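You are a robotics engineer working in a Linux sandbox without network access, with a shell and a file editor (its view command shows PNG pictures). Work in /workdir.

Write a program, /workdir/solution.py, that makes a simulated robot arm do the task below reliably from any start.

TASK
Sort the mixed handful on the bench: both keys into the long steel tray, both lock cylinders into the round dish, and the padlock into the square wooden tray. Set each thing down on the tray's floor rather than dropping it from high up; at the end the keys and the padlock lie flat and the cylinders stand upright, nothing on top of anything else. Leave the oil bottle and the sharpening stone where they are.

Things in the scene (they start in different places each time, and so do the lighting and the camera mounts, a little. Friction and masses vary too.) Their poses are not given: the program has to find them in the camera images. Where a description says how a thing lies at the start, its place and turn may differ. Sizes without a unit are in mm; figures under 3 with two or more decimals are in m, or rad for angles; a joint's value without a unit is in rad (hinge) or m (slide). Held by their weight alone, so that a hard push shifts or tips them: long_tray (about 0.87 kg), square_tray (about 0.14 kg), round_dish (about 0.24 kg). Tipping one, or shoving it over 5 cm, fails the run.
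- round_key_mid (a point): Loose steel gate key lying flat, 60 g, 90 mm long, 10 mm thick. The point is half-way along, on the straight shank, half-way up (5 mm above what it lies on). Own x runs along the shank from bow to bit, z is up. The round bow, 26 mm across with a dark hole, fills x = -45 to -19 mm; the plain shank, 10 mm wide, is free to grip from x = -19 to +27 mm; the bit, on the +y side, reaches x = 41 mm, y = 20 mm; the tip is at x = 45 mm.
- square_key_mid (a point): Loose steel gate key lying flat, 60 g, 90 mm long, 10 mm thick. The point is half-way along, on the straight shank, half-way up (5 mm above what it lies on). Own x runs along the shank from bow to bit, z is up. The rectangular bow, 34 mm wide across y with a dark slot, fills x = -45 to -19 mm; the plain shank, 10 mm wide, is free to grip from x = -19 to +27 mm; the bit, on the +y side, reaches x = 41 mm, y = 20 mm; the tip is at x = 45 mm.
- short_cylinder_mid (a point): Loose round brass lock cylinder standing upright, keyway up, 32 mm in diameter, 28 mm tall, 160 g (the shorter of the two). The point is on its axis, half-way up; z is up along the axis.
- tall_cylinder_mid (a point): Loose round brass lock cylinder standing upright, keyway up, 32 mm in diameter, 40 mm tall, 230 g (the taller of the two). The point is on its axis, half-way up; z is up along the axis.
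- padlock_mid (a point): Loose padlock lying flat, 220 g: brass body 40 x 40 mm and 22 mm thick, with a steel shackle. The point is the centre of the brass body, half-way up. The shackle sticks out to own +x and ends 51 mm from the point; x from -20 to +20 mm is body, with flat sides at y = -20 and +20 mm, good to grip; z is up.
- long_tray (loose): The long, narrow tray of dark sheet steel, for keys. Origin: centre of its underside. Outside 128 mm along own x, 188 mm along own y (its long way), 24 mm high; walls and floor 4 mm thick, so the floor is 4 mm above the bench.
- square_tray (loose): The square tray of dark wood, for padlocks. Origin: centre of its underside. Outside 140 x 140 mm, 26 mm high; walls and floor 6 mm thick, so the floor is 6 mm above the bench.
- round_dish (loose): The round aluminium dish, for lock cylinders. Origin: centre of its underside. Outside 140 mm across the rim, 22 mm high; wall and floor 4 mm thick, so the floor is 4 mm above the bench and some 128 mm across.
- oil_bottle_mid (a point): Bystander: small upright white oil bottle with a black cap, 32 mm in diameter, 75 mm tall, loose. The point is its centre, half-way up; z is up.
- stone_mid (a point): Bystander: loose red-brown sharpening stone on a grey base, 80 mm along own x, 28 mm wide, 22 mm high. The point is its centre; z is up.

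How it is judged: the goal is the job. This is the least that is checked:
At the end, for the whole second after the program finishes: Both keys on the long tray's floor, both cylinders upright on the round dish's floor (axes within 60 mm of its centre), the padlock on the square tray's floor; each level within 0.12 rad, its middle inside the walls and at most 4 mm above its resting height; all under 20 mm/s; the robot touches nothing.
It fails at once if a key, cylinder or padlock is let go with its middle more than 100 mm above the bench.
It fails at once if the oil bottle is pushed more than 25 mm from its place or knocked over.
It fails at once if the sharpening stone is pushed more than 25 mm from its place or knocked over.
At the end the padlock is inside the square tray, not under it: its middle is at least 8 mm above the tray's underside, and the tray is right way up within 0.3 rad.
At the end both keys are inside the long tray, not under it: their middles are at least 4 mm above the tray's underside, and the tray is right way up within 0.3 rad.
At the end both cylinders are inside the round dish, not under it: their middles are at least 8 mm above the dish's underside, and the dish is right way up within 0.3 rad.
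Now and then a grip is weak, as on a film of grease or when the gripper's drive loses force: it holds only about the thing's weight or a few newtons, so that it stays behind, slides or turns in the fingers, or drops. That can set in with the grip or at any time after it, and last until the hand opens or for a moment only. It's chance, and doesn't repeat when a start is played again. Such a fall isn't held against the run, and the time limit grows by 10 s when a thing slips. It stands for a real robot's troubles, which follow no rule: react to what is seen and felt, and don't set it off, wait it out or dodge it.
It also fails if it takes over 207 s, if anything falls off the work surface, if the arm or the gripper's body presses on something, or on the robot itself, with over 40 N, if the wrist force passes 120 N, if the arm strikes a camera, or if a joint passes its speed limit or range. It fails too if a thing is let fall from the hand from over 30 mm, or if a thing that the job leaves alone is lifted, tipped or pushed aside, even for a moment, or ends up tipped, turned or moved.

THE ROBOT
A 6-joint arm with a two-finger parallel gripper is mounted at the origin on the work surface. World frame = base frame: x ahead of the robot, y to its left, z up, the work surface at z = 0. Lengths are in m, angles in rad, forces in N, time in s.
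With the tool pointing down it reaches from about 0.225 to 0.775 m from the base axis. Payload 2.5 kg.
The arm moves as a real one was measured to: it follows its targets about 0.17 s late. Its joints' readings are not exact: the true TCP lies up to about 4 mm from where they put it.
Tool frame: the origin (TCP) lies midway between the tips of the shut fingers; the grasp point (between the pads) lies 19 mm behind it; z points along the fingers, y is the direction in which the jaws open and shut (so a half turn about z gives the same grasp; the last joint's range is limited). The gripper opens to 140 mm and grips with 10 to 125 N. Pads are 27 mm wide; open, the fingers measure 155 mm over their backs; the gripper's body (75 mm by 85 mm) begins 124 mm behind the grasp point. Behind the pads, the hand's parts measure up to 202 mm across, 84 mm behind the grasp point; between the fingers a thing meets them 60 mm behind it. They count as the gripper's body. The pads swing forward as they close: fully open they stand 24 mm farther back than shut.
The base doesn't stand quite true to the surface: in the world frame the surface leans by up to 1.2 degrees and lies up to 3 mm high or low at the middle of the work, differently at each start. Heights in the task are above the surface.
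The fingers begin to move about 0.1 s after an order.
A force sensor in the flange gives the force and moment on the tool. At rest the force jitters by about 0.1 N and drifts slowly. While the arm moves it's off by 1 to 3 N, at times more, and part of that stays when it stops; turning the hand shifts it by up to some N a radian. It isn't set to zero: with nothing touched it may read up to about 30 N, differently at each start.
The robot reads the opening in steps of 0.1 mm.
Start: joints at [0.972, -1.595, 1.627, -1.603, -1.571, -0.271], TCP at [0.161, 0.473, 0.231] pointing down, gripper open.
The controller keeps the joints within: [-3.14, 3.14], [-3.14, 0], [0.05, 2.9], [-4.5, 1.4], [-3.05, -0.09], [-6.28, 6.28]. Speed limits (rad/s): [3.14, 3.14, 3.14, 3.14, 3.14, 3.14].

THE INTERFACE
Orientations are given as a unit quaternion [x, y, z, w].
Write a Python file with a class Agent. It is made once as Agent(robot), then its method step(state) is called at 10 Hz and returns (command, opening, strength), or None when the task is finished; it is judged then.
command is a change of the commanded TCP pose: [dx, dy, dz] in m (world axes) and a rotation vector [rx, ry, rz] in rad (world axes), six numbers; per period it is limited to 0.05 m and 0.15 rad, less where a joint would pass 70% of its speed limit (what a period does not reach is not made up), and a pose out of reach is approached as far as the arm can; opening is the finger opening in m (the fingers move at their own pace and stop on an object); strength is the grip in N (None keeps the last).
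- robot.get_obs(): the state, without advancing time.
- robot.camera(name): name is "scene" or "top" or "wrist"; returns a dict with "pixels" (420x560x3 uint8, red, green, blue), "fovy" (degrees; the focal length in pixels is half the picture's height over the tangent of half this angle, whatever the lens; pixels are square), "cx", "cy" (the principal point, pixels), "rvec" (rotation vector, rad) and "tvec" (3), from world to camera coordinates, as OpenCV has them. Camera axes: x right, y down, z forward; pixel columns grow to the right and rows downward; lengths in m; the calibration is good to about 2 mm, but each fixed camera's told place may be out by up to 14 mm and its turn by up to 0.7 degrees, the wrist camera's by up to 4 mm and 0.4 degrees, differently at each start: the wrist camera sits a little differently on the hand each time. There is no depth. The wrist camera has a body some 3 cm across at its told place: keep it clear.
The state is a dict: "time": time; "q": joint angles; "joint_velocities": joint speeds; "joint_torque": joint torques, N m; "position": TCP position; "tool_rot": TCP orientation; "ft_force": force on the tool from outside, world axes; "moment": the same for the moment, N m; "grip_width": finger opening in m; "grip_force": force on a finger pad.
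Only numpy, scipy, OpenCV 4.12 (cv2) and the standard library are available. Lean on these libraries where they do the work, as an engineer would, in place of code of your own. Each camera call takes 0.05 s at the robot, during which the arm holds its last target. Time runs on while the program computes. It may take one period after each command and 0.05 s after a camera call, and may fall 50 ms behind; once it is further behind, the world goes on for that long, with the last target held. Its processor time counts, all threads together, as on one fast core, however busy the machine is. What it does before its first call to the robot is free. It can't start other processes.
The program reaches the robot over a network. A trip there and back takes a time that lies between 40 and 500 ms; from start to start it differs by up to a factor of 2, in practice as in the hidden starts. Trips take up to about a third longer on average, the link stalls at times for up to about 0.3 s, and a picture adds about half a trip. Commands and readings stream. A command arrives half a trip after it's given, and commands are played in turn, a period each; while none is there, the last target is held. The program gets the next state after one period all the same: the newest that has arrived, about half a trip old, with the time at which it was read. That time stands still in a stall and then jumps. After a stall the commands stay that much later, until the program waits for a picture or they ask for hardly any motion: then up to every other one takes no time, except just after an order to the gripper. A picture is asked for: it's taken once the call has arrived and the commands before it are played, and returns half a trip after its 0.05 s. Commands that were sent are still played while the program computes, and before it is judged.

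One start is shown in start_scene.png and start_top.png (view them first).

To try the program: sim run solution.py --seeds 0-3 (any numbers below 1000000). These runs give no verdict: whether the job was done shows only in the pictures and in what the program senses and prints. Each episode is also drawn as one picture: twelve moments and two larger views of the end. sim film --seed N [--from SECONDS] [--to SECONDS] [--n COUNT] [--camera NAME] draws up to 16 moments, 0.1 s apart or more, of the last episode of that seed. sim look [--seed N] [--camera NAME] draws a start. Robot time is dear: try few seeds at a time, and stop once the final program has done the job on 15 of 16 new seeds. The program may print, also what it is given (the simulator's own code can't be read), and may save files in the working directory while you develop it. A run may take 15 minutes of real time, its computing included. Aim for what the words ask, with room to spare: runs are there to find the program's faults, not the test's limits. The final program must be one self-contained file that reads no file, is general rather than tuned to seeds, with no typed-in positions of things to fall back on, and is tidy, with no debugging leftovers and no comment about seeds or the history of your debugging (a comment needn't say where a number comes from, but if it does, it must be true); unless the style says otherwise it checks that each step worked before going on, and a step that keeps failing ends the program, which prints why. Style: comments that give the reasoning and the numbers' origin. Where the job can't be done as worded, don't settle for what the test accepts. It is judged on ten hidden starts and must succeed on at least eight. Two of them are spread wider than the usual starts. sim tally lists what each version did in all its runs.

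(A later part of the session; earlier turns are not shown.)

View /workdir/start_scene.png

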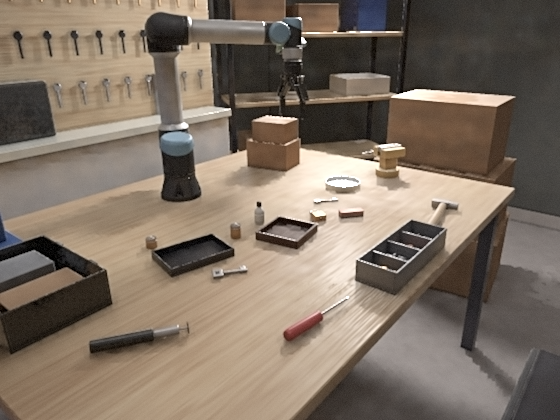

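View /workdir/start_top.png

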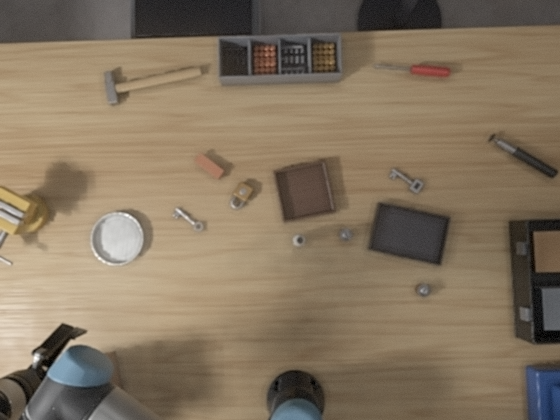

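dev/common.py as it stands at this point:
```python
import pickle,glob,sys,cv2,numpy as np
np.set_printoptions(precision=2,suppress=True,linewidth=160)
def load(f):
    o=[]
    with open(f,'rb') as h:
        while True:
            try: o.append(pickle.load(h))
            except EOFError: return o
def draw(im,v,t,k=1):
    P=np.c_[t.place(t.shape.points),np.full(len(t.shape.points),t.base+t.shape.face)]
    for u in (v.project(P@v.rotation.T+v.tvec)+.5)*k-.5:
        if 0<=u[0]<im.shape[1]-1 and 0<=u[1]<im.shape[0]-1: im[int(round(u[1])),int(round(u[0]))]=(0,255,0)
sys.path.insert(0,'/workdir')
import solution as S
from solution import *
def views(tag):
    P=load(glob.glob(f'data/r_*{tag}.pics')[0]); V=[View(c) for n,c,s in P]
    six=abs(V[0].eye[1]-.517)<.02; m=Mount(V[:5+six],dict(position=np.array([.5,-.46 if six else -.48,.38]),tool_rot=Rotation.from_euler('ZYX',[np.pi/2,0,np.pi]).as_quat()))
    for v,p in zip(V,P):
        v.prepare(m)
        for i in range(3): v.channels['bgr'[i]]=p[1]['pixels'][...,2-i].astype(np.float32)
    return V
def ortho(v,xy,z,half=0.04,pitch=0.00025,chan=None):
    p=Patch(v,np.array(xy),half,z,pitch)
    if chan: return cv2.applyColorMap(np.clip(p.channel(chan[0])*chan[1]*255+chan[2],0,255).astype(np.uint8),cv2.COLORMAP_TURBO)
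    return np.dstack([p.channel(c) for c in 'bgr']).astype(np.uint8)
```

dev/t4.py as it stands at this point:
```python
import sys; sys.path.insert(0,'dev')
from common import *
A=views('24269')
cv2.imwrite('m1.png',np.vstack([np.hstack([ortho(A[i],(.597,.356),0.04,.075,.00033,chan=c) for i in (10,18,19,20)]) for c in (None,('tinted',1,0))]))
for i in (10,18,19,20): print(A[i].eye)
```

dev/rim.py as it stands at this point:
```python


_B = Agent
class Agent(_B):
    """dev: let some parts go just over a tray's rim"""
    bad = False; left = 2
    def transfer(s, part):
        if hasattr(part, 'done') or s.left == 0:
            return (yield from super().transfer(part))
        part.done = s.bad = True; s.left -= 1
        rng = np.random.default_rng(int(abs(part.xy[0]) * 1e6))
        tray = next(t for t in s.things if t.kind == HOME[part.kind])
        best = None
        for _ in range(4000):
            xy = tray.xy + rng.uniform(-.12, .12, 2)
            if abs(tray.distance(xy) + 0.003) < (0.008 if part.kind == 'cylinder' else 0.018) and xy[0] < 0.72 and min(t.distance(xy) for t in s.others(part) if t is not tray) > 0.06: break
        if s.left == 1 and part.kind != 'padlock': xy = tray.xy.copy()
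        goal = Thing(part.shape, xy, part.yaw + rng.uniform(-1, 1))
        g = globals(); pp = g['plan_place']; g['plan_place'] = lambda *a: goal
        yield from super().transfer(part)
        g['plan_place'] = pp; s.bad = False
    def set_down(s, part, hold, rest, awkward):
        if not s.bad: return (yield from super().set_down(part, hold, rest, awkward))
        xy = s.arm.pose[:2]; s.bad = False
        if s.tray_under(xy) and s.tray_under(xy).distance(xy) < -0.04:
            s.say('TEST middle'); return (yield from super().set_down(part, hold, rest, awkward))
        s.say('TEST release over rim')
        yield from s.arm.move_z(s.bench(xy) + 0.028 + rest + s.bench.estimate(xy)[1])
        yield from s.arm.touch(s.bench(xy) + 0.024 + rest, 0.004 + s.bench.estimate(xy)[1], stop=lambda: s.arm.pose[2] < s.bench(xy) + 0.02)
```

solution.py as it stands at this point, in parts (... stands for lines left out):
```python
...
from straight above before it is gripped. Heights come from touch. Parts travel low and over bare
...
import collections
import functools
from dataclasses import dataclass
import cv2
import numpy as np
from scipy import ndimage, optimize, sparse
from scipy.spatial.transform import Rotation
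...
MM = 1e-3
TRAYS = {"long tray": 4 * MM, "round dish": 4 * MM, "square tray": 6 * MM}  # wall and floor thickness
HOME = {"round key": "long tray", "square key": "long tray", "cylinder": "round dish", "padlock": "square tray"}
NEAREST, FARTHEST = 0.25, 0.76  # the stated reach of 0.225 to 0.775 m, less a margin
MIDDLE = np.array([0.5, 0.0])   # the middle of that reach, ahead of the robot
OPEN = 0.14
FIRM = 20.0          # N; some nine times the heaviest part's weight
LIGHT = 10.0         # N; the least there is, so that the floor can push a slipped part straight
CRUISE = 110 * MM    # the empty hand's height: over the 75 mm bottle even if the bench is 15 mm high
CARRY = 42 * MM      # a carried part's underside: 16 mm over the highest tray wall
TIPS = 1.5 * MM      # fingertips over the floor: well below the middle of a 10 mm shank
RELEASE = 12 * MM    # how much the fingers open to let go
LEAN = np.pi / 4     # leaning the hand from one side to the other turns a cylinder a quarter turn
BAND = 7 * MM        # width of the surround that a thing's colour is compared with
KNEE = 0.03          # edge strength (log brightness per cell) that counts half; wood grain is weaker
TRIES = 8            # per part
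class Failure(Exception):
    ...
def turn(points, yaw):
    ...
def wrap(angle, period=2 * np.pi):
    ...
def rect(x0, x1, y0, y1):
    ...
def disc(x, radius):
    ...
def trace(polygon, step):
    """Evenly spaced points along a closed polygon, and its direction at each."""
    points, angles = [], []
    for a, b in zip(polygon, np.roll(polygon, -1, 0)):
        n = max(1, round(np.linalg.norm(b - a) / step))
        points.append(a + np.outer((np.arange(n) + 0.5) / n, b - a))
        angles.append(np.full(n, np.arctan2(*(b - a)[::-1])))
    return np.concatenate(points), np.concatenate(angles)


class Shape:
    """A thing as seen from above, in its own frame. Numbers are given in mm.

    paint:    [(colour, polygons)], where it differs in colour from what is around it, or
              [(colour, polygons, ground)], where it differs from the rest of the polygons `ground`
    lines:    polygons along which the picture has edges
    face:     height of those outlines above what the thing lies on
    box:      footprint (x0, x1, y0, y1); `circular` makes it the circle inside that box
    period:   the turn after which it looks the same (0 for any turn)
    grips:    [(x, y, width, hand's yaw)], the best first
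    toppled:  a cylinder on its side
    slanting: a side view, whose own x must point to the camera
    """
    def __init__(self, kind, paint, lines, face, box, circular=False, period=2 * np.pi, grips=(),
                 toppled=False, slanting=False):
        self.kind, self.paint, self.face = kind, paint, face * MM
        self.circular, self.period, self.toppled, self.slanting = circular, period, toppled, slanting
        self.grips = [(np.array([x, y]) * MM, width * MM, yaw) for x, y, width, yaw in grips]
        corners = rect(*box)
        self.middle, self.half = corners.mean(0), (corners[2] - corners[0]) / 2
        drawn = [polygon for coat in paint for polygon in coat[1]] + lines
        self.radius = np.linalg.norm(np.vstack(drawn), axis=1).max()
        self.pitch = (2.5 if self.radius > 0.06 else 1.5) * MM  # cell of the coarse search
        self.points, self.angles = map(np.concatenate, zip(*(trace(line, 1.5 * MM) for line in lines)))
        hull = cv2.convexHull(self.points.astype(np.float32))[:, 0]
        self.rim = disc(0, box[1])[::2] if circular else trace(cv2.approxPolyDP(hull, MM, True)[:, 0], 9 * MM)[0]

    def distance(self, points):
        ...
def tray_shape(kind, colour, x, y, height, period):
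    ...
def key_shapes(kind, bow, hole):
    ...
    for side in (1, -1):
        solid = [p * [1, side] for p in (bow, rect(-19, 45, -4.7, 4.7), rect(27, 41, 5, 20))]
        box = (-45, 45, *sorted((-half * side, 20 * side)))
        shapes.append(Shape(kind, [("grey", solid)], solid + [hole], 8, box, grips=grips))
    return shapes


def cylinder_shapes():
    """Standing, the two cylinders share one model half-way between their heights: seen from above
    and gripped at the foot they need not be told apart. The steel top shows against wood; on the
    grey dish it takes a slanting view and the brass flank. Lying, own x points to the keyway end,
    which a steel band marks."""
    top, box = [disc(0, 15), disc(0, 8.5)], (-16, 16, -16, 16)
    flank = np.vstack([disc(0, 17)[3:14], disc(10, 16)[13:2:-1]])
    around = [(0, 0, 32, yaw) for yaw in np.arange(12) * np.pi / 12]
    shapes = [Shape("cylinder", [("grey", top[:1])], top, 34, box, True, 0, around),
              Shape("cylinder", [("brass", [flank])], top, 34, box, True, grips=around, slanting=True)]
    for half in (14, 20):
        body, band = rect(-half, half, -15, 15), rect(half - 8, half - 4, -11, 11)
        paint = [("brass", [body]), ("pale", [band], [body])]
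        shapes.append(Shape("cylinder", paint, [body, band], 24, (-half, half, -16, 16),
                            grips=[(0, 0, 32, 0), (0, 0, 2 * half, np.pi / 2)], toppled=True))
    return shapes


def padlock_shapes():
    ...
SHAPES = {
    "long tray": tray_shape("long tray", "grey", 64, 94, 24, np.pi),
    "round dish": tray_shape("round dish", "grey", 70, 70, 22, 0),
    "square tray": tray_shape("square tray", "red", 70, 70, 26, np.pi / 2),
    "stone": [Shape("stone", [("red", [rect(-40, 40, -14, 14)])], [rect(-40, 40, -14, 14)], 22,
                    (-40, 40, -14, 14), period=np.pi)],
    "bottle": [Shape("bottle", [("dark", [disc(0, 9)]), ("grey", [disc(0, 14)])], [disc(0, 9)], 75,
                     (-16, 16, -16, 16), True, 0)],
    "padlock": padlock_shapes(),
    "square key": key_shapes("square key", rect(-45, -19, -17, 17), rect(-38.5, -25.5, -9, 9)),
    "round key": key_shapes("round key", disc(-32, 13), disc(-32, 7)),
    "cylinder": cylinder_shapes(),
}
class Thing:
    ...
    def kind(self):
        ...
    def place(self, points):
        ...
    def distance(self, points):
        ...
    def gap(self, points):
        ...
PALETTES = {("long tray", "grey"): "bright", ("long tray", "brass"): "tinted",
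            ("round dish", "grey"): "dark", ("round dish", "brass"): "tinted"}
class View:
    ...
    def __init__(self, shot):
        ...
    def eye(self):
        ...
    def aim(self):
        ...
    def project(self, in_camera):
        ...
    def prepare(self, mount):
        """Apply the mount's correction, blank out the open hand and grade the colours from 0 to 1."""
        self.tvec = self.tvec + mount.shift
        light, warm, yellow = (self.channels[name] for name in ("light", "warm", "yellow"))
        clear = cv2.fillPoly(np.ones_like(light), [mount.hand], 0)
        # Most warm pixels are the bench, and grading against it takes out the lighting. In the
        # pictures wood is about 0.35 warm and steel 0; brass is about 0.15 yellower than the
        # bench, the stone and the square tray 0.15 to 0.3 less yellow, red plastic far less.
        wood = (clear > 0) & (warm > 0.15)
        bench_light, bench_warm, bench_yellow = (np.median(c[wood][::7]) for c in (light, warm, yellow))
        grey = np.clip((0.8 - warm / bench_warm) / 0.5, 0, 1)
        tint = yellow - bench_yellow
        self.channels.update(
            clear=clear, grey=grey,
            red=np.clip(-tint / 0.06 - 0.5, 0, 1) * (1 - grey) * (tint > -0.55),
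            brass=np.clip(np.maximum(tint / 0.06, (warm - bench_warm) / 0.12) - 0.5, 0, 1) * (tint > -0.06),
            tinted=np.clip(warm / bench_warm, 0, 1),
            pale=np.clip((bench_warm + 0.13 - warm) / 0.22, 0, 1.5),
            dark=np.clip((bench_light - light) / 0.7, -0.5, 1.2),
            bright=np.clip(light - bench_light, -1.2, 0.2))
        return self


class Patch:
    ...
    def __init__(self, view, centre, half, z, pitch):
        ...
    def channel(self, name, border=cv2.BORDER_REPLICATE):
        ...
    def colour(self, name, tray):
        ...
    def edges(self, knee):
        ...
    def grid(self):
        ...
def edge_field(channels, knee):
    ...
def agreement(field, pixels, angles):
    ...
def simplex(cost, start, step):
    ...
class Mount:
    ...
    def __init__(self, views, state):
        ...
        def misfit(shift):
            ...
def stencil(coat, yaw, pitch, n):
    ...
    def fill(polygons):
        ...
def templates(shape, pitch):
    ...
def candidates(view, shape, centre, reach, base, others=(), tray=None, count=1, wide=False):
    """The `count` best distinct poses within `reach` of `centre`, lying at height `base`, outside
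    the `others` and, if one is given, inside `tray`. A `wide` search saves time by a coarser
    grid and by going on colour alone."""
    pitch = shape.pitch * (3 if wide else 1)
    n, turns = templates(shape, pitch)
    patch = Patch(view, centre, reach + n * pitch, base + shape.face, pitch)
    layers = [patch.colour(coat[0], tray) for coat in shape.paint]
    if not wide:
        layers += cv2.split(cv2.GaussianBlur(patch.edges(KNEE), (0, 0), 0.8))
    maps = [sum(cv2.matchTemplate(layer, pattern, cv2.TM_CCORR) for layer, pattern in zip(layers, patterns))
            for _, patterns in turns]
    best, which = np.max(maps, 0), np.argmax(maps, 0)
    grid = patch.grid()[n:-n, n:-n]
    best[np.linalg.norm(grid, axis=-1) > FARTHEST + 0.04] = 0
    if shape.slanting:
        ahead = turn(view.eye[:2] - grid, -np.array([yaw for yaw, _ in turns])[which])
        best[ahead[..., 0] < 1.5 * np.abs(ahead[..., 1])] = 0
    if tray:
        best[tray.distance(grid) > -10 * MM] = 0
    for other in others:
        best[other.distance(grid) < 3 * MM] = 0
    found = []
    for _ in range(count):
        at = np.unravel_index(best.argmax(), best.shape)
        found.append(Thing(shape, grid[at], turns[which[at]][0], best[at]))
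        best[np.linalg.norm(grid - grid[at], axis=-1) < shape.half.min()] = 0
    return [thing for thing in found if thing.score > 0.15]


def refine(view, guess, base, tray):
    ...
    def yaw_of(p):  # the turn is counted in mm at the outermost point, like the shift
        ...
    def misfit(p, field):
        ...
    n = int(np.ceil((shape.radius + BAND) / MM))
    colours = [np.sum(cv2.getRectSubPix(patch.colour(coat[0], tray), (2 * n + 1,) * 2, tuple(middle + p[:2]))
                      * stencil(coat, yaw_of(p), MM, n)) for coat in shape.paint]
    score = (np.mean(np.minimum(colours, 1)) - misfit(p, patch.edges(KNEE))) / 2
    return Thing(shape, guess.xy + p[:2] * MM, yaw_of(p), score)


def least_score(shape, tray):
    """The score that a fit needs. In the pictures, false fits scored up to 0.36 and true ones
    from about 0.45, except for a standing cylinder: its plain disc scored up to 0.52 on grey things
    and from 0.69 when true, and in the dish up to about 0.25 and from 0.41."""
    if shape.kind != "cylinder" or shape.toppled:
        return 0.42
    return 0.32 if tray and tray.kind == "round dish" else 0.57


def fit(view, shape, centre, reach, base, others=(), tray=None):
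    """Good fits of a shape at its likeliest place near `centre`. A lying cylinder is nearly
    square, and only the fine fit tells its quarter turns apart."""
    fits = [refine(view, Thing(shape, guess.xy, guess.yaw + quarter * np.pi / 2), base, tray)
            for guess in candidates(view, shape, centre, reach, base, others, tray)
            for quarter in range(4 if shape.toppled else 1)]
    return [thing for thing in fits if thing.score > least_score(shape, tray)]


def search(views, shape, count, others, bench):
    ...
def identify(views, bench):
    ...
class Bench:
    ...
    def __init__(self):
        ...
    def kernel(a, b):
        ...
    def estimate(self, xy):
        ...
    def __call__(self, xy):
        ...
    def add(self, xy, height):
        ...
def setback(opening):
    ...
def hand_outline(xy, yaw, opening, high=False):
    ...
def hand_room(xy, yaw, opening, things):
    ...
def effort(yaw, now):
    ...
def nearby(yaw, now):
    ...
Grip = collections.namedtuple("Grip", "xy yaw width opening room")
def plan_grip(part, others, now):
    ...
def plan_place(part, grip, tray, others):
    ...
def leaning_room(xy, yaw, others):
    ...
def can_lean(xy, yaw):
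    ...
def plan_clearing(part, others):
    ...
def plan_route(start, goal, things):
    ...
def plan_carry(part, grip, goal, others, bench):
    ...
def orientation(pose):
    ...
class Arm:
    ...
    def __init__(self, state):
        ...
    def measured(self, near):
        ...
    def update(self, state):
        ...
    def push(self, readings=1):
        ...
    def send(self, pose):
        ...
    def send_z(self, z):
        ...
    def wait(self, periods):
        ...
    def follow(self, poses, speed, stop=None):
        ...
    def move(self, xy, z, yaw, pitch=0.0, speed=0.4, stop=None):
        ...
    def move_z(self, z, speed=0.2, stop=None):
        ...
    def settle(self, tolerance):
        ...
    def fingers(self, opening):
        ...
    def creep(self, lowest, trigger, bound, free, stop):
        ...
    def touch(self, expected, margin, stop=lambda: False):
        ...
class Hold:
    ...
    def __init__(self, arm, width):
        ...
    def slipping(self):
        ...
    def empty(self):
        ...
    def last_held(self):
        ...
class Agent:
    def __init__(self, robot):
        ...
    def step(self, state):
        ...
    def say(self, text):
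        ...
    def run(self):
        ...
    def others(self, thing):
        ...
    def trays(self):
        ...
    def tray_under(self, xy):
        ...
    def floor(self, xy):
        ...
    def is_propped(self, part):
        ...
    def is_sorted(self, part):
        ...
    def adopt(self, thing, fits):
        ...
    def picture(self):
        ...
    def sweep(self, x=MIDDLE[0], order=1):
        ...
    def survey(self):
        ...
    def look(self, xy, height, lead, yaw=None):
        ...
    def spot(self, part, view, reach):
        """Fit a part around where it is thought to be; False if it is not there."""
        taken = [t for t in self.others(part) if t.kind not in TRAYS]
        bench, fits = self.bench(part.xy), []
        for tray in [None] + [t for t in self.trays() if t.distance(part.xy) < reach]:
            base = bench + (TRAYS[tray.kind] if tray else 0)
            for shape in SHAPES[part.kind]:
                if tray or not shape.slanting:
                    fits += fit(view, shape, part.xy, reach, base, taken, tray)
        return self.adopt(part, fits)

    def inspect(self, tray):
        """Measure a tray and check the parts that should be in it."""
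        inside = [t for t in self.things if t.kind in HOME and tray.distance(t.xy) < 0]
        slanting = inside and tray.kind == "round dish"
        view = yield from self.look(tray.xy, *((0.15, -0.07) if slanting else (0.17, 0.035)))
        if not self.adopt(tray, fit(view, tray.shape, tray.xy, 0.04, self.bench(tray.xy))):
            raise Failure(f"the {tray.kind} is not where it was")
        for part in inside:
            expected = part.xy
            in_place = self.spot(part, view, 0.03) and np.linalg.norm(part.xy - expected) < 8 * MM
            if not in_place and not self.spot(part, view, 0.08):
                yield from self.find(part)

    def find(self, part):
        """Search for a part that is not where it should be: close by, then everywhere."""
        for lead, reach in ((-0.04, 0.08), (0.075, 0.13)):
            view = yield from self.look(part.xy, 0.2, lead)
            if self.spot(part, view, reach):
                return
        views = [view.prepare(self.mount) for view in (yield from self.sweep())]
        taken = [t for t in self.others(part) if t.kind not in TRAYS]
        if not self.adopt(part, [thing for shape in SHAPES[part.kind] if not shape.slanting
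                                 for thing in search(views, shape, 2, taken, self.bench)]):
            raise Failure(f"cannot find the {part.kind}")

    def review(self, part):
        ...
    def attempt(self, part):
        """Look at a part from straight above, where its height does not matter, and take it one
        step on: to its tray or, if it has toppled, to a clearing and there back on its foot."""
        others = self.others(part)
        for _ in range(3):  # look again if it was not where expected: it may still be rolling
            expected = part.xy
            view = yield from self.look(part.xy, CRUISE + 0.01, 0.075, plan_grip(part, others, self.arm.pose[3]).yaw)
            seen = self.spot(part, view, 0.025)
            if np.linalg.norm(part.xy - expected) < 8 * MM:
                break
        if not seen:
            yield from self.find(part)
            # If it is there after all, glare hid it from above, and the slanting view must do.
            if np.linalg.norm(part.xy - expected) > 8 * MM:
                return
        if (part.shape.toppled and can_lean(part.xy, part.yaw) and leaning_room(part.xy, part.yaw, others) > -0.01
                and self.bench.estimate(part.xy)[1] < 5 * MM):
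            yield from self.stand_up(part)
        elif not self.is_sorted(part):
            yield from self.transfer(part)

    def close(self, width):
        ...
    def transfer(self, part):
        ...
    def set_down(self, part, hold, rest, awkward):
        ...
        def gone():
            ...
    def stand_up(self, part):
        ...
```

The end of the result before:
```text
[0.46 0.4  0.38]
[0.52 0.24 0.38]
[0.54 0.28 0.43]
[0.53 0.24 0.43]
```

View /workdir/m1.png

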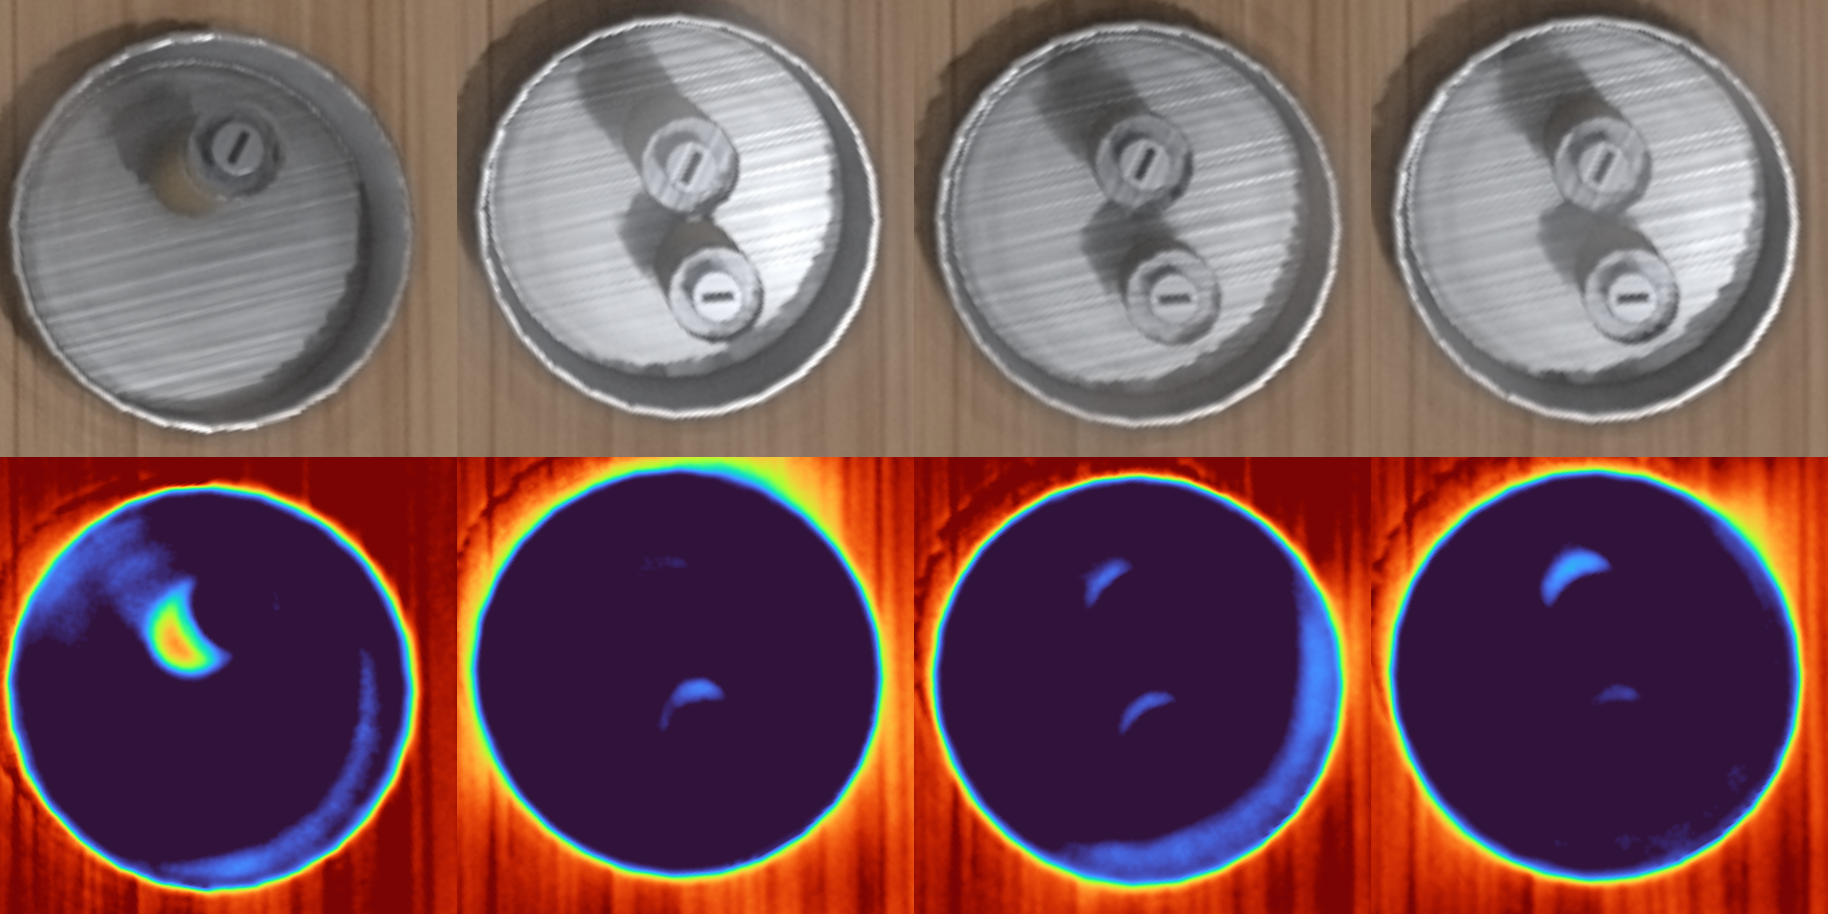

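```bash
cd /workdir; cp solution.py dev/v1.py; python3 - <<'E'
s=open('solution.py').read()
def rep(a,b):
    global s
    assert s.count(a)==1,(a,s.count(a)); s=s.replace(a,b)
def between(a,b,new):
    global s
    i=s.index(a); j=s.index(b,i) if b else len(s); s=s[:i]+new+s[j:]
rep("    slanting: a side view, whose own x must point to the camera\n","    least:    the score that a fit needs; in the pictures, false fits scored up to 0.36 and true\n              ones from about 0.45\n")
rep("toppled=False, slanting=False):","toppled=False, least=0.42):")
rep("self.toppled, self.slanting = circular, period, toppled, slanting","self.toppled, self.least = circular, period, toppled, least")
between("def cylinder_shapes","    for half in (14, 20)",'''def cylinder_shapes():
    """Standing, the two cylinders share models half-way between their heights: seen from above
    and gripped at the foot they need not be told apart. The steel top shows against wood, and the
    keyway, from close by, against anything. Lying, own x points to the keyway end, which a steel
    band marks."""
    top, plug, keyway, box = disc(0, 15), disc(0, 8.5), rect(-5.5, 5.5, -1.6, 1.6), (-16, 16, -16, 16)
    around = [(0, 0, 32, yaw) for yaw in np.arange(12) * np.pi / 12]
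    # A plain disc fits grey corners too (scores up to 0.52, against 0.69 and more when true).
    shapes = [Shape("cylinder", [("grey", [top])], [top, plug], 34, box, True, 0, around, least=0.6),
              Shape("cylinder", [("slot", [keyway], [disc(0, 7.5)])], [top, plug, keyway], 34, box, True, np.pi, around)]
''')
between("    if shape.slanting:","    if tray:\n","")
between("def least_score","def fit(","")
rep("thing.score > least_score(shape, tray)","thing.score > shape.least")
rep("            dark=np.clip","            slot=(bench_light - light) / 0.7,\n            dark=np.clip")
rep("                if tray or not shape.slanting:\n                    fits +=","                fits +=")
rep("        slanting = inside and tray.kind == \"round dish\"\n","")
rep("*((0.15, -0.07) if slanting else (0.17, 0.035)))","0.15, 0.035)")
rep("SHAPES[part.kind] if not shape.slanting\n","SHAPES[part.kind]\n")
rep("((-0.04, 0.08), (0.075, 0.13))","((0.05, 0.08), (-0.04, 0.13))")
open('solution.py','w').write(s)
E
cat > dev/t9.py <<'E'
import sys,re; sys.path.insert(0,'dev')
from common import *
for sh in sum(SHAPES.values(),[]): sh.least=-1
files=sorted(glob.glob('data/r_*.txt'))[int(sys.argv[1])::4]
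for f in files:
    tag=f[:-4].split('_')[-1]; txt=open(f).read()
    if 'saw' not in txt: continue
    V=views('_'+tag); z=[float(x) for x in re.findall(r'\] (-?[\d.]+) \(pred',txt)]
    for m in re.finditer(r'pic (\d+) saw round dish \[\s*(\S+)\s+(\S+?)\s*\]',txt):
        i=int(m[1]); d=Thing(SHAPES['round dish'][0],np.array([float(m[2]),float(m[3])])*MM,0)
        taken=[]; o=[]
        for k in range(3):
            F=[x for sh in SHAPES['cylinder'] for x in fit(V[i],sh,d.xy,.06,.005,taken,d)]
            if not F: break
            b=max(F,key=lambda t:t.score); taken.append(b); o.append(f"{SHAPES['cylinder'].index(b.shape)}:{b.score:.2f} {np.round((b.xy-d.xy)*1e3)}")
        print(tag,i,'logged',len(re.findall(rf'pic {i} (saw|no) cylinder',txt)),' | '.join(o))
E
for k in 0 1 2 3; do python3 dev/t9.py $k > t9.$k & done; wait; cat t9.?; rm t9.?
```

```text
20932 6 logged 0 0:0.16 [-8. 53.] | 0:0.12 [-45.  28.] | 0:0.12 [-28.  41.]
20932 15 logged 1 1:0.63 [  3. -21.] | 0:0.33 [  8. -38.] | 2:0.30 [-1. -4.]
20932 21 logged 2 1:0.63 [  3. -21.] | 1:0.59 [ 7. 26.] | 2:0.28 [ 9. -1.]
23700 6 logged 0 0:0.17 [-42.  31.] | 0:0.16 [-16.  51.] | 0:0.15 [21. 51.]
23700 16 logged 1 0:0.25 [-6. 43.] | 0:0.24 [22. 42.] | 0:0.20 [-45.  16.]
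31506 7 logged 0 0:0.13 [34. 38.] | 0:0.11 [48. 24.] | 0:0.11 [21. 51.]
31506 14 logged 1 1:0.54 [-22.  -4.] | 1:0.27 [-43. -21.] | 2:0.27 [-8.  8.]
31506 16 logged 2 1:0.62 [22.  9.] | 1:0.55 [-22.  -4.] | 2:0.29 [33. 26.]
4980 8 logged 0 3:0.11 [-35. -18.] | 2:0.09 [34. 22.] | 2:0.09 [-10. -57.]
4980 10 logged 1 1:0.56 [-3.  1.] | 1:0.24 [ 46. -12.] | 2:0.24 [-11.  17.]
4980 13 logged 2 1:0.63 [-3.  0.] | 1:0.60 [ 22. -32.] | 2:0.34 [ 12. -19.]
20933 6 logged 0 1:0.19 [58. 11.] | 0:0.15 [35. 41.] | 0:0.14 [ 50. -21.]
20933 13 logged 1 1:0.57 [  3. -29.] | 1:0.33 [ 3. 43.] | 0:0.24 [32. 34.]
20933 22 logged 2 1:0.60 [  1. -29.] | 1:0.53 [13. 20.] | 0:0.37 [-4.  3.]
23698 7 logged 0 0:0.16 [51. 24.] | 0:0.16 [32. 40.] | 0:0.10 [48. -5.]
23698 13 logged 2 3:0.49 [-5. 15.] | 2:0.18 [17. 30.] | 0:0.17 [-15.  -4.]
23698 17 logged 1 1:0.59 [ -1. -23.] | 1:0.36 [-14.  46.] | 2:0.22 [ -3. -40.]
23698 19 logged 2 1:0.60 [  4. -24.] | 0:0.37 [-15. -41.] | 1:0.32 [46. 23.]
31507 8 logged 0 0:0.19 [20. 52.] | 0:0.15 [-2. 52.] | 0:0.14 [35. 37.]
31507 14 logged 1 1:0.60 [ -1. -22.] | 0:0.31 [-19. -41.] | 1:0.34 [41.  8.]
31507 16 logged 2 1:0.63 [-8. 27.] | 1:0.62 [  1. -20.] | 2:0.27 [-14.  -4.]
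4982 8 logged 0 0:0.15 [-21.  52.] | 0:0.12 [-35.  35.] | 0:0.13 [-52.  25.]
4982 19 logged 1 1:0.59 [ -1. -24.] | 1:0.33 [25. 48.] | 1:0.25 [  4. -51.]
4982 26 logged 2 1:0.62 [ 8. 23.] | 1:0.63 [ -1. -23.] | 0:0.29 [35.  5.]
23697 7 logged 0 0:0.18 [-49.  22.] | 0:0.14 [-33.  38.] | 0:0.10 [-5. 51.]
23697 19 logged 1 1:0.62 [ -2. -28.] | 1:0.36 [ 28. -37.] | 2:0.33 [-0. -7.]
23697 21 logged 2 1:0.61 [ -1. -28.] | 1:0.56 [ 1. 25.] | 1:0.36 [ 29. -38.]
4977 7 logged 0 0:0.15 [15. 54.] | 0:0.13 [36. 41.] | 0:0.10 [49. 26.]
4977 10 logged 1 1:0.53 [-0. -5.] | 2:0.28 [-1. 14.] | 1:0.25 [52. -7.]
4977 18 logged 2 1:0.48 [6. 2.] | 1:0.54 [31. 18.] | 0:0.29 [-14. -12.]
24268 8 logged 0 0:0.11 [-32.  38.] | 2:0.11 [-0. 49.] | 2:0.09 [-21. -53.]
24268 12 logged 1 1:0.58 [ -5. -26.] | 2:0.29 [ 15. -19.] | 0:0.24 [ 17. -46.]
24268 16 logged 2 1:0.55 [ -4. -28.] | 1:0.56 [ 4. 24.] | 2:0.29 [  7. -14.]
23699 7 logged 0 1:0.31 [-51.  26.] | 0:0.16 [-33.  39.] | 0:0.15 [-20.  52.]
23699 9 logged 2 3:0.61 [13.  5.] | 3:0.20 [ 3. 23.] | 3:0.18 [16. -9.]
23699 13 logged 1 1:0.69 [ -1. -26.] | 2:0.35 [-1. -6.] | 1:0.33 [ 14. -41.]
23699 21 logged 2 1:0.64 [ 1. 18.] | 1:0.65 [  1. -21.] | 0:0.43 [  2. -44.]
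31505 7 logged 0 2:0.10 [11. 42.] | 0:0.09 [46. -4.] | 2:0.08 [-13.  41.]
31505 14 logged 1 1:0.63 [-24.  -1.] | 1:0.29 [-26.  40.] | 3:0.25 [-1.  0.]
31505 20 logged 2 1:0.63 [-24.  -1.] | 1:0.58 [27. -0.] | 2:0.32 [-3. -2.]
4978 7 logged 0 0:0.12 [20. 50.] | 0:0.12 [-4. 50.] | 0:0.09 [-25. -38.]
4978 11 logged 1 1:0.51 [  1. -22.] | 2:0.24 [ 4. -4.] | 0:0.20 [ -9. -40.]
4978 21 logged 2 1:0.51 [-7. 22.] | 1:0.51 [  1. -22.] | 2:0.28 [-11.  41.]
24269 8 logged 0 2:0.10 [10. 44.] | 3:0.08 [33. 24.] | 2:0.09 [-56. -16.]
24269 10 logged 1 1:0.54 [  5. -26.] | 1:0.24 [47. -1.] | 0:0.22 [-24. -31.]
24269 18 logged 2 1:0.55 [11. 23.] | 1:0.47 [  3. -19.] | 0:0.28 [-19. -44.]
```

```bash
cd /workdir; sed -i 's/around, least=0.6)/around, least=0.56)/' solution.py; python3 - <<'E'
s=open('solution.py').read()
s=s.replace('''              Shape("cylinder", [("slot", [keyway], [disc(0, 7.5)])], [top, plug, keyway], 34, box, True, np.pi, around)]''','''              Shape("cylinder", [("slot", [keyway], [disc(0, 7.5)])], [top, plug, keyway], 34, box, True, np.pi,
                    around)]''')
s=s.replace("glare hid it from above, and the slanting view must do.","glare hid it from above, and the view from further off must do.")
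open('solution.py','w').write(s)
E
awk 'length>120' solution.py; grep -n "slant\|flank" solution.py; grep cylinder data/*_4977.txt
(cat solution.py dev/log.py; sed "s/if hasattr(part, 'done') or s.left == 0/if hasattr(part, 'done') or s.left == 0 or part.kind != 'cylinder'/; s/left = 2/left = 1/; s/if s.left == 1 and/if False and/; s/s.bench(xy) + 0.028 + rest + s.bench.estimate(xy)\[1\])/s.bench(xy) + 0.040 + rest)/; s/        if not s.bad: return/        if not s.bad or hold.slipped: return/" dev/rim.py) > dev/run.py; sim run dev/run.py --seeds 106,5,7; for f in $(ls -t data/*.txt | head -3); do echo $f; grep -E "cylinder" $f; done
```

```text
 21.1    pic 9 saw cylinder [399.59 287.86] moved [-1.42 -1.96] yaw 0.00 scores 0:0.77
 40.4    pic 10 saw cylinder [712.28 -47.17] moved [ 0.6  -1.43] yaw 1.57 scores 1:0.51
 40.4    >> the cylinder is in the round dish
 94.2    pic 17 saw cylinder [ 483.32 -127.28] moved [-1.73  3.94] yaw 0.00 scores 0:0.82
110.2    pic 18 saw cylinder [740.11 -26.11] moved [-3.54 -1.55] yaw 3.67 scores 1:0.33
110.2    pic 18 saw cylinder [715.3  -41.55] moved [3.02 5.62] yaw 3.65 scores 1:0.43
110.2    >> the cylinder is in the round dish
seed 106: ran (159.85 s, 6.3 s of it while the program computed)
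  peaks (forces smoothed over 0.04 s; joint_speed as a share of its limit): {'wrist_N': 27.44, 'joint_speed': 0.56}
  printed:
    /workdir/data/r_1799225692_26324
     28.8 s  TEST release over rim
     36.3 s  a cylinder lies on its side: taking it to a clearing
     62.3 s  standing the cylinder up
     92.5 s  the cylinder is in the round dish
    109.8 s  the square key is in the long tray
    125.5 s  the padlock is in the square tray
    140.3 s  the round key is in the long tray
    158.1 s  the cylinder is in the round dish
    158.1 s  all five parts are sorted
seed 5: ran (171.47 s, 5.9 s of it while the program computed)
  peaks (forces smoothed over 0.04 s; joint_speed as a share of its limit): {'wrist_N': 29.0, 'joint_speed': 0.42}
  printed:
    /workdir/data/r_1799225692_26325
     43.1 s  the round key is in the long tray
     55.4 s  TEST release over rim
     64.9 s  a cylinder lies on its side: taking it to a clearing
     84.7 s  standing the cylinder up
    117.0 s  the cylinder is in the round dish
    135.2 s  the cylinder is in the round dish
    152.6 s  the square key is in the long tray
    169.8 s  the padlock is in the square tray
    169.8 s  all five parts are sorted
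seed 7: ran (173.37 s, 5.67 s of it while the program computed)
  peaks (forces smoothed over 0.04 s; joint_speed as a share of its limit): {'wrist_N': 29.78, 'joint_speed': 0.52}
  printed:
    /workdir/data/r_1799225691_26326
     26.4 s  the round key is slipping: setting it down
     47.6 s  the round key is in the long tray
     68.3 s  the padlock is in the square tray
     77.3 s  TEST release over rim
     87.5 s  a cylinder lies on its side: taking it to a clearing
    107.7 s  standing the cylinder up
    138.6 s  the cylinder is in the round dish
    154.5 s  the square key is in the long tray
    171.5 s  the cylinder is in the round dish
    171.5 s  all five parts are sorted
seed 5 drawn, picture: /workdir/pics/film_46_5.png
seed 7 drawn, picture: /workdir/pics/film_46_7.png
seed 106 drawn, picture: /workdir/pics/film_46_106.png
3 run
data/r_1799225691_26326.txt
 70.5    pic 14 saw cylinder [575.37 140.76] moved [-3.61  2.64] yaw 0.00 scores 0:0.78 1:0.64
 83.7    pic 15 no cylinder
 85.2    pic 16 saw cylinder [ 603.12 -106.43] moved [-34.89 -31.34] yaw 3.89 scores 3:0.57
 87.5    pic 17 saw cylinder [ 604.09 -109.6 ] moved [ 0.97 -3.17] yaw 3.87 scores 3:0.68 2:0.50
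 87.5    >> a cylinder lies on its side: taking it to a clearing
107.7    pic 18 saw cylinder [361.08 -60.36] moved [ 1.08 -0.36] yaw 4.55 scores 3:0.61 2:0.44
107.7    >> standing the cylinder up
122.6    pic 19 saw cylinder [363.31 -58.97] moved [2.23 1.4 ] yaw 0.00 scores 0:0.80 1:0.69
138.6    pic 20 saw cylinder [690.75 -58.96] moved [-0.07 -1.26] yaw 0.88 scores 1:0.63 1:0.62
138.6    >> the cylinder is in the round dish
156.9    pic 23 saw cylinder [ 506.22 -257.08] moved [-0.93  5.89] yaw 0.00 scores 0:0.82 1:0.68
171.5    pic 24 saw cylinder [708.89 -13.24] moved [-1.41 -0.04] yaw 0.26 scores 1:0.61 1:0.59
171.5    pic 24 saw cylinder [692.35 -54.32] moved [1.6  4.64] yaw 0.90 scores 1:0.56 1:0.54
171.5    >> the cylinder is in the round dish
data/r_1799225692_26325.txt
 45.0    pic 11 saw cylinder [ 453.54 -315.48] moved [-4.96  0.52] yaw 0.00 scores 0:0.79 1:0.64
 62.3    pic 12 no cylinder
 62.3    pic 12 saw cylinder [477.77 441.8 ] moved [  7.56 -49.56] yaw 4.84 scores 3:0.55 3:0.54
 64.9    pic 13 saw cylinder [477.67 444.54] moved [-0.1   2.74] yaw 4.84 scores 3:0.58 3:0.57 2:0.46 2:0.44 2:0.42
 64.9    >> a cylinder lies on its side: taking it to a clearing
 84.7    pic 14 saw cylinder [358.59 199.76] moved [-1.41 -0.24] yaw 5.21 scores 3:0.55 2:0.44
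 84.7    >> standing the cylinder up
101.3    pic 15 saw cylinder [356.12 205.16] moved [-2.47  5.4 ] yaw 0.00 scores 0:0.79 1:0.61
117.0    pic 16 saw cylinder [478.99 408.09] moved [-0.25  0.29] yaw 2.25 scores 1:0.44 1:0.43
117.0    >> the cylinder is in the round dish
119.1    pic 17 saw cylinder [480.09 130.63] moved [-2.68  2.86] yaw 0.00 scores 0:0.81 1:0.61
135.2    pic 18 saw cylinder [479.04 408.11] moved [0.04 0.01] yaw 2.25 scores 1:0.44 1:0.43
135.2    pic 18 saw cylinder [481.11 457.09] moved [-0.31 -1.54] yaw 2.84 scores 1:0.54 1:0.53
135.2    >> the cylinder is in the round dish
data/r_1799225692_26324.txt
 20.3    pic 9 saw cylinder [505.86 206.4 ] moved [-0.11 -2.  ] yaw 0.00 scores 0:0.78 1:0.69
 34.5    pic 10 no cylinder
 34.5    pic 10 saw cylinder [635.73 468.57] moved [15.95 51.56] yaw 1.41 scores 3:0.54
 36.3    pic 11 saw cylinder [636.09 466.72] moved [ 0.36 -1.84] yaw 1.43 scores 3:0.63 2:0.49
 36.3    >> a cylinder lies on its side: taking it to a clearing
 62.3    pic 12 saw cylinder [291.01  60.26] moved [1.01 0.26] yaw 1.77 scores 3:0.62 2:0.48
 62.3    >> standing the cylinder up
 76.6    pic 13 saw cylinder [290.43  58.31] moved [-0.58 -1.95] yaw 0.00 scores 0:0.78 1:0.67
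 92.5    pic 14 saw cylinder [599.26 331.33] moved [-0.49 -0.09] yaw 2.23 scores 1:0.52 1:0.51
 92.5    >> the cylinder is in the round dish
142.2    pic 21 saw cylinder [ 376.73 -309.16] moved [-3.11  2.74] yaw 0.00 scores 0:0.81 1:0.60
158.1    pic 22 saw cylinder [607.78 376.19] moved [-1.24 -1.31] yaw 2.95 scores 1:0.55 1:0.54
158.1    pic 22 saw cylinder [600.05 334.36] moved [0.79 3.03] yaw 2.26 scores 1:0.61 1:0.60
158.1    >> the cylinder is in the round dish
```

```bash
cd /workdir; cat > dev/t4.py <<'E'
import sys; sys.path.insert(0,'dev')
from common import *
A=views('26325');B=views('26326')
cv2.imwrite('m1.png',np.hstack([ortho(A[i],(.48,.433),0.043,.075,.00033) for i in (16,18)]+[ortho(B[i],(.697,-.035),0.04,.075,.00033) for i in (20,24)]))
sh=SHAPES['cylinder'][1]
for z in (0,.005,.011,.016): print([round(t.score,2) for t in fit(A[16],sh,np.array([.479,.408]),.01,z)])
E
python3 dev/t4.py; grep "dish \[" data/*26326.txt
```

View /workdir/m1.png

```text
[]
[np.float64(0.42)]
[np.float64(0.45)]
[np.float64(0.48)]
 16.4    pic 7 saw round dish [694.82 -33.7 ] moved [-1.6  -0.18] yaw 0.00 scores 0:0.85
138.6    pic 20 saw round dish [694.3  -33.19] moved [-0.52  0.51] yaw 0.00 scores 0:0.84
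171.5    pic 24 saw round dish [694.52 -29.75] moved [0.22 3.45] yaw 0.00 scores 0:0.85
```

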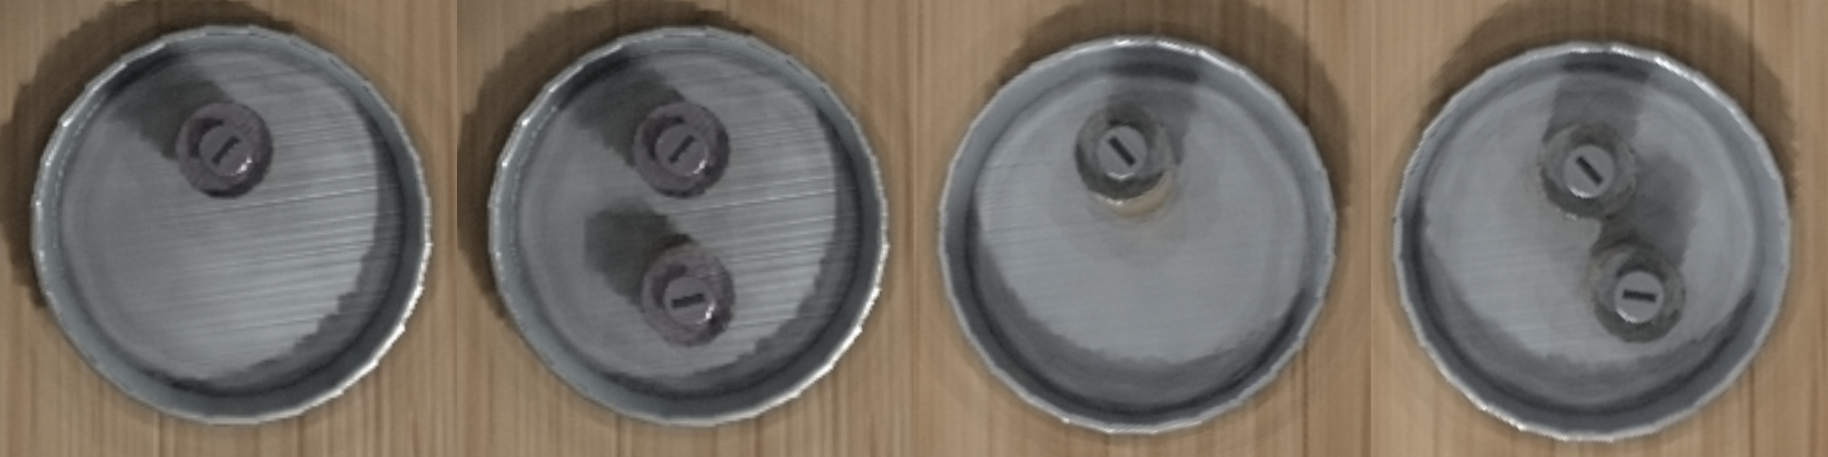

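```bash
cd /workdir; cat > dev/t10.py <<'E'
import sys,re; sys.path.insert(0,'dev')
from common import *
rad,scale,pl=[(15,.7,8.5),(15.7,.7,8.5),(15.7,.45,8.5),(15.7,.45,9.2)][int(sys.argv[1])]
kw=rect(-5.5,5.5,-1.6,1.6); sh=Shape("cylinder",[("slot",[kw],[disc(0,7.5)])],[disc(0,rad),disc(0,pl),kw],34,(-16,16,-16,16),True,np.pi,least=-1)
T,F=[],[]
for f in sorted(glob.glob('data/r_*.txt')):
    tag=f[:-4].split('_')[-1]; txt=open(f).read()
    if 'saw' not in txt: continue
    V=views('_'+tag); H=[(float(a),float(b),float(c)) for a,b,c in re.findall(r'bench at \[\s*(\S+)\s+(\S+?)\s*\] (-?[\d.]+) \(pred',txt)]
    for m in re.finditer(r'pic (\d+) saw round dish \[\s*(\S+)\s+(\S+?)\s*\]',txt):
        i=int(m[1]); d=Thing(SHAPES['round dish'][0],np.array([float(m[2]),float(m[3])])*MM,0)
        z=min(H,key=lambda h:np.hypot(h[0]-d.xy[0],h[1]-d.xy[1]))[2]*MM+.004
        v=V[i]; v.channels['slot']=-v.channels['light']/scale; taken=[]
        for k in range(3):
            G=fit(v,sh,d.xy,.06,z,taken,d)
            if not G: break
            taken.append(G[0]); T.append(G[0].score)
T=np.sort(T); print(rad,scale,pl,np.round(T[(T>.3)&(T<.62)],2))
E
for k in 0 1 2 3; do python3 dev/t10.py $k > t.$k & done; wait; cat t.?; rm t.?
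```

```text
15 0.7 8.5 [0.3  0.31 0.31 0.31 0.31 0.31 0.32 0.32 0.33 0.33 0.34 0.34 0.35 0.36 0.36 0.38 0.39 0.4  0.41 0.44 0.45 0.48 0.5  0.51 0.51 0.51 0.52 0.52 0.52 0.53 0.53
 0.54 0.54 0.54 0.55 0.55 0.56 0.56 0.56 0.56 0.57 0.57 0.57 0.59 0.59 0.59 0.6  0.6  0.6  0.6  0.61 0.61 0.61 0.61 0.62 0.62]
15.7 0.7 8.5 [0.3  0.3  0.3  0.31 0.31 0.32 0.32 0.33 0.33 0.34 0.34 0.34 0.34 0.35 0.36 0.41 0.5  0.5  0.51 0.51 0.52 0.52 0.53 0.54 0.54 0.54 0.55 0.55 0.55 0.56 0.56
 0.56 0.56 0.57 0.57 0.57 0.57 0.58 0.58 0.59 0.59 0.6  0.6  0.61 0.61 0.61 0.61 0.62]
15.7 0.45 8.5 [0.3  0.3  0.31 0.35 0.36 0.36 0.36 0.37 0.37 0.38 0.39 0.39 0.39 0.4  0.4  0.4  0.4  0.41 0.41 0.43 0.43 0.43 0.43 0.44 0.44 0.44 0.45 0.45 0.45 0.45 0.46
 0.48 0.48 0.49 0.5  0.5  0.5  0.5  0.51 0.54 0.58 0.61 0.62]
15.7 0.45 9.2 [0.32 0.32 0.33 0.34 0.34 0.35 0.35 0.36 0.38 0.39 0.39 0.39 0.39 0.4  0.4  0.4  0.42 0.42 0.43 0.43 0.43 0.43 0.44 0.44 0.45 0.45 0.45 0.48 0.48 0.48 0.5
 0.5  0.51 0.51 0.54 0.6  0.6  0.6  0.61 0.61 0.61]
```

```bash
cd /workdir; python3 - <<'E'
s=open('solution.py').read()
def rep(a,b):
    global s
    assert s.count(a)==1,(a,s.count(a)); s=s.replace(a,b)
rep("disc(0, 15), disc(0, 8.5), rect","disc(0, 15.7), disc(0, 8.5), rect")
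rep("np.pi,\n                    around)]","np.pi,\n                    around, least=0.44)]")
rep("    # A plain disc fits grey corners too (scores up to 0.52, against 0.69 and more when true).\n","    # A plain disc fits grey corners too (scores up to 0.52, against 0.69 and more when true), and\n    # the keyway fits streaks in the dish (up to 0.41, against 0.5 and more).\n")
open('solution.py','w').write(s)
E
awk 'length>120' solution.py; md5sum solution.py; sim run solution.py --seeds 200-203 | grep -v drawn; sim run solution.py --seeds 204-207 | grep -v drawn
```

```text
f639ef73aace04e4611a57e214ec540d  solution.py
seed 200: ran (137.82 s, 5.41 s of it while the program computed)
  peaks (forces smoothed over 0.04 s; joint_speed as a share of its limit): {'wrist_N': 29.26, 'joint_speed': 0.51}
  printed:
     27.6 s  the round key is slipping: setting it down
     49.8 s  the round key is in the long tray
     70.5 s  the cylinder is in the round dish
     78.6 s  the padlock is slipping: setting it down
     78.7 s  the padlock has slipped out
     99.4 s  the padlock is in the square tray
    116.8 s  the square key is in the long tray
    136.0 s  the cylinder is in the round dish
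    136.0 s  all five parts are sorted
seed 201: ran (121.62 s, 4.83 s of it while the program computed)
  peaks (forces smoothed over 0.04 s; joint_speed as a share of its limit): {'wrist_N': 30.13, 'joint_speed': 0.58}
  printed:
     44.3 s  the cylinder is in the round dish
     60.6 s  the round key is in the long tray
     79.5 s  the padlock is in the square tray
     97.4 s  the square key is in the long tray
    119.8 s  the cylinder is in the round dish
    119.8 s  all five parts are sorted
seed 202: ran (110.66 s, 5.07 s of it while the program computed)
  peaks (forces smoothed over 0.04 s; joint_speed as a share of its limit): {'wrist_N': 33.01, 'joint_speed': 0.48}
  printed:
     39.9 s  the padlock is in the square tray
     58.7 s  the square key is in the long tray
     75.4 s  the round key is in the long tray
     92.6 s  the cylinder is in the round dish
    108.9 s  the cylinder is in the round dish
    108.9 s  all five parts are sorted
seed 203: ran (116.62 s, 5.68 s of it while the program computed)
  peaks (forces smoothed over 0.04 s; joint_speed as a share of its limit): {'wrist_N': 29.85, 'joint_speed': 0.53}
  printed:
     43.6 s  the cylinder is in the round dish
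     62.2 s  the square key is in the long tray
     78.9 s  the round key is in the long tray
     97.8 s  the padlock is in the square tray
    114.8 s  the cylinder is in the round dish
    114.8 s  all five parts are sorted
4 run
seed 204: ran (127.5 s, 4.92 s of it while the program computed)
  peaks (forces smoothed over 0.04 s; joint_speed as a share of its limit): {'wrist_N': 30.28, 'joint_speed': 0.44}
  printed:
     39.4 s  the cylinder is in the round dish
     55.3 s  the padlock is in the square tray
     71.2 s  the square key is in the long tray
     88.8 s  the cylinder is in the round dish
     96.4 s  the round key is slipping: setting it down
    107.7 s  the round key is slipping: setting it down
    107.9 s  the round key has slipped out
    125.5 s  the round key is in the long tray
    125.5 s  all five parts are sorted
seed 205: ran (123.67 s, 5.02 s of it while the program computed)
  peaks (forces smoothed over 0.04 s; joint_speed as a share of its limit): {'wrist_N': 32.8, 'joint_speed': 0.53}
  printed:
     42.8 s  the round key is in the long tray
     64.2 s  the cylinder is in the round dish
     83.2 s  the square key is in the long tray
    103.0 s  the padlock is in the square tray
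    121.8 s  the cylinder is in the round dish
    121.8 s  all five parts are sorted
seed 206: ran (119.91 s, 5.42 s of it while the program computed)
  peaks (forces smoothed over 0.04 s; joint_speed as a share of its limit): {'wrist_N': 30.06, 'joint_speed': 0.39}
  printed:
     30.1 s  the round key is slipping: setting it down
     49.9 s  the round key is in the long tray
     68.3 s  the cylinder is in the round dish
     83.9 s  the padlock is in the square tray
    100.5 s  the square key is in the long tray
    118.2 s  the cylinder is in the round dish
    118.2 s  all five parts are sorted
seed 207: ran (131.39 s, 6.37 s of it while the program computed)
  peaks (forces smoothed over 0.04 s; joint_speed as a share of its limit): {'wrist_N': 31.14, 'joint_speed': 0.56}
  printed:
     39.9 s  the cylinder is in the round dish
     56.2 s  the round key is in the long tray
     75.6 s  the cylinder is in the round dish
     82.8 s  the square key is slipping: setting it down
     93.7 s  the square key is slipping: setting it down
     94.0 s  the square key has slipped out
    112.5 s  the square key is in the long tray
    129.7 s  the padlock is in the square tray
    129.7 s  all five parts are sorted
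4 run
```

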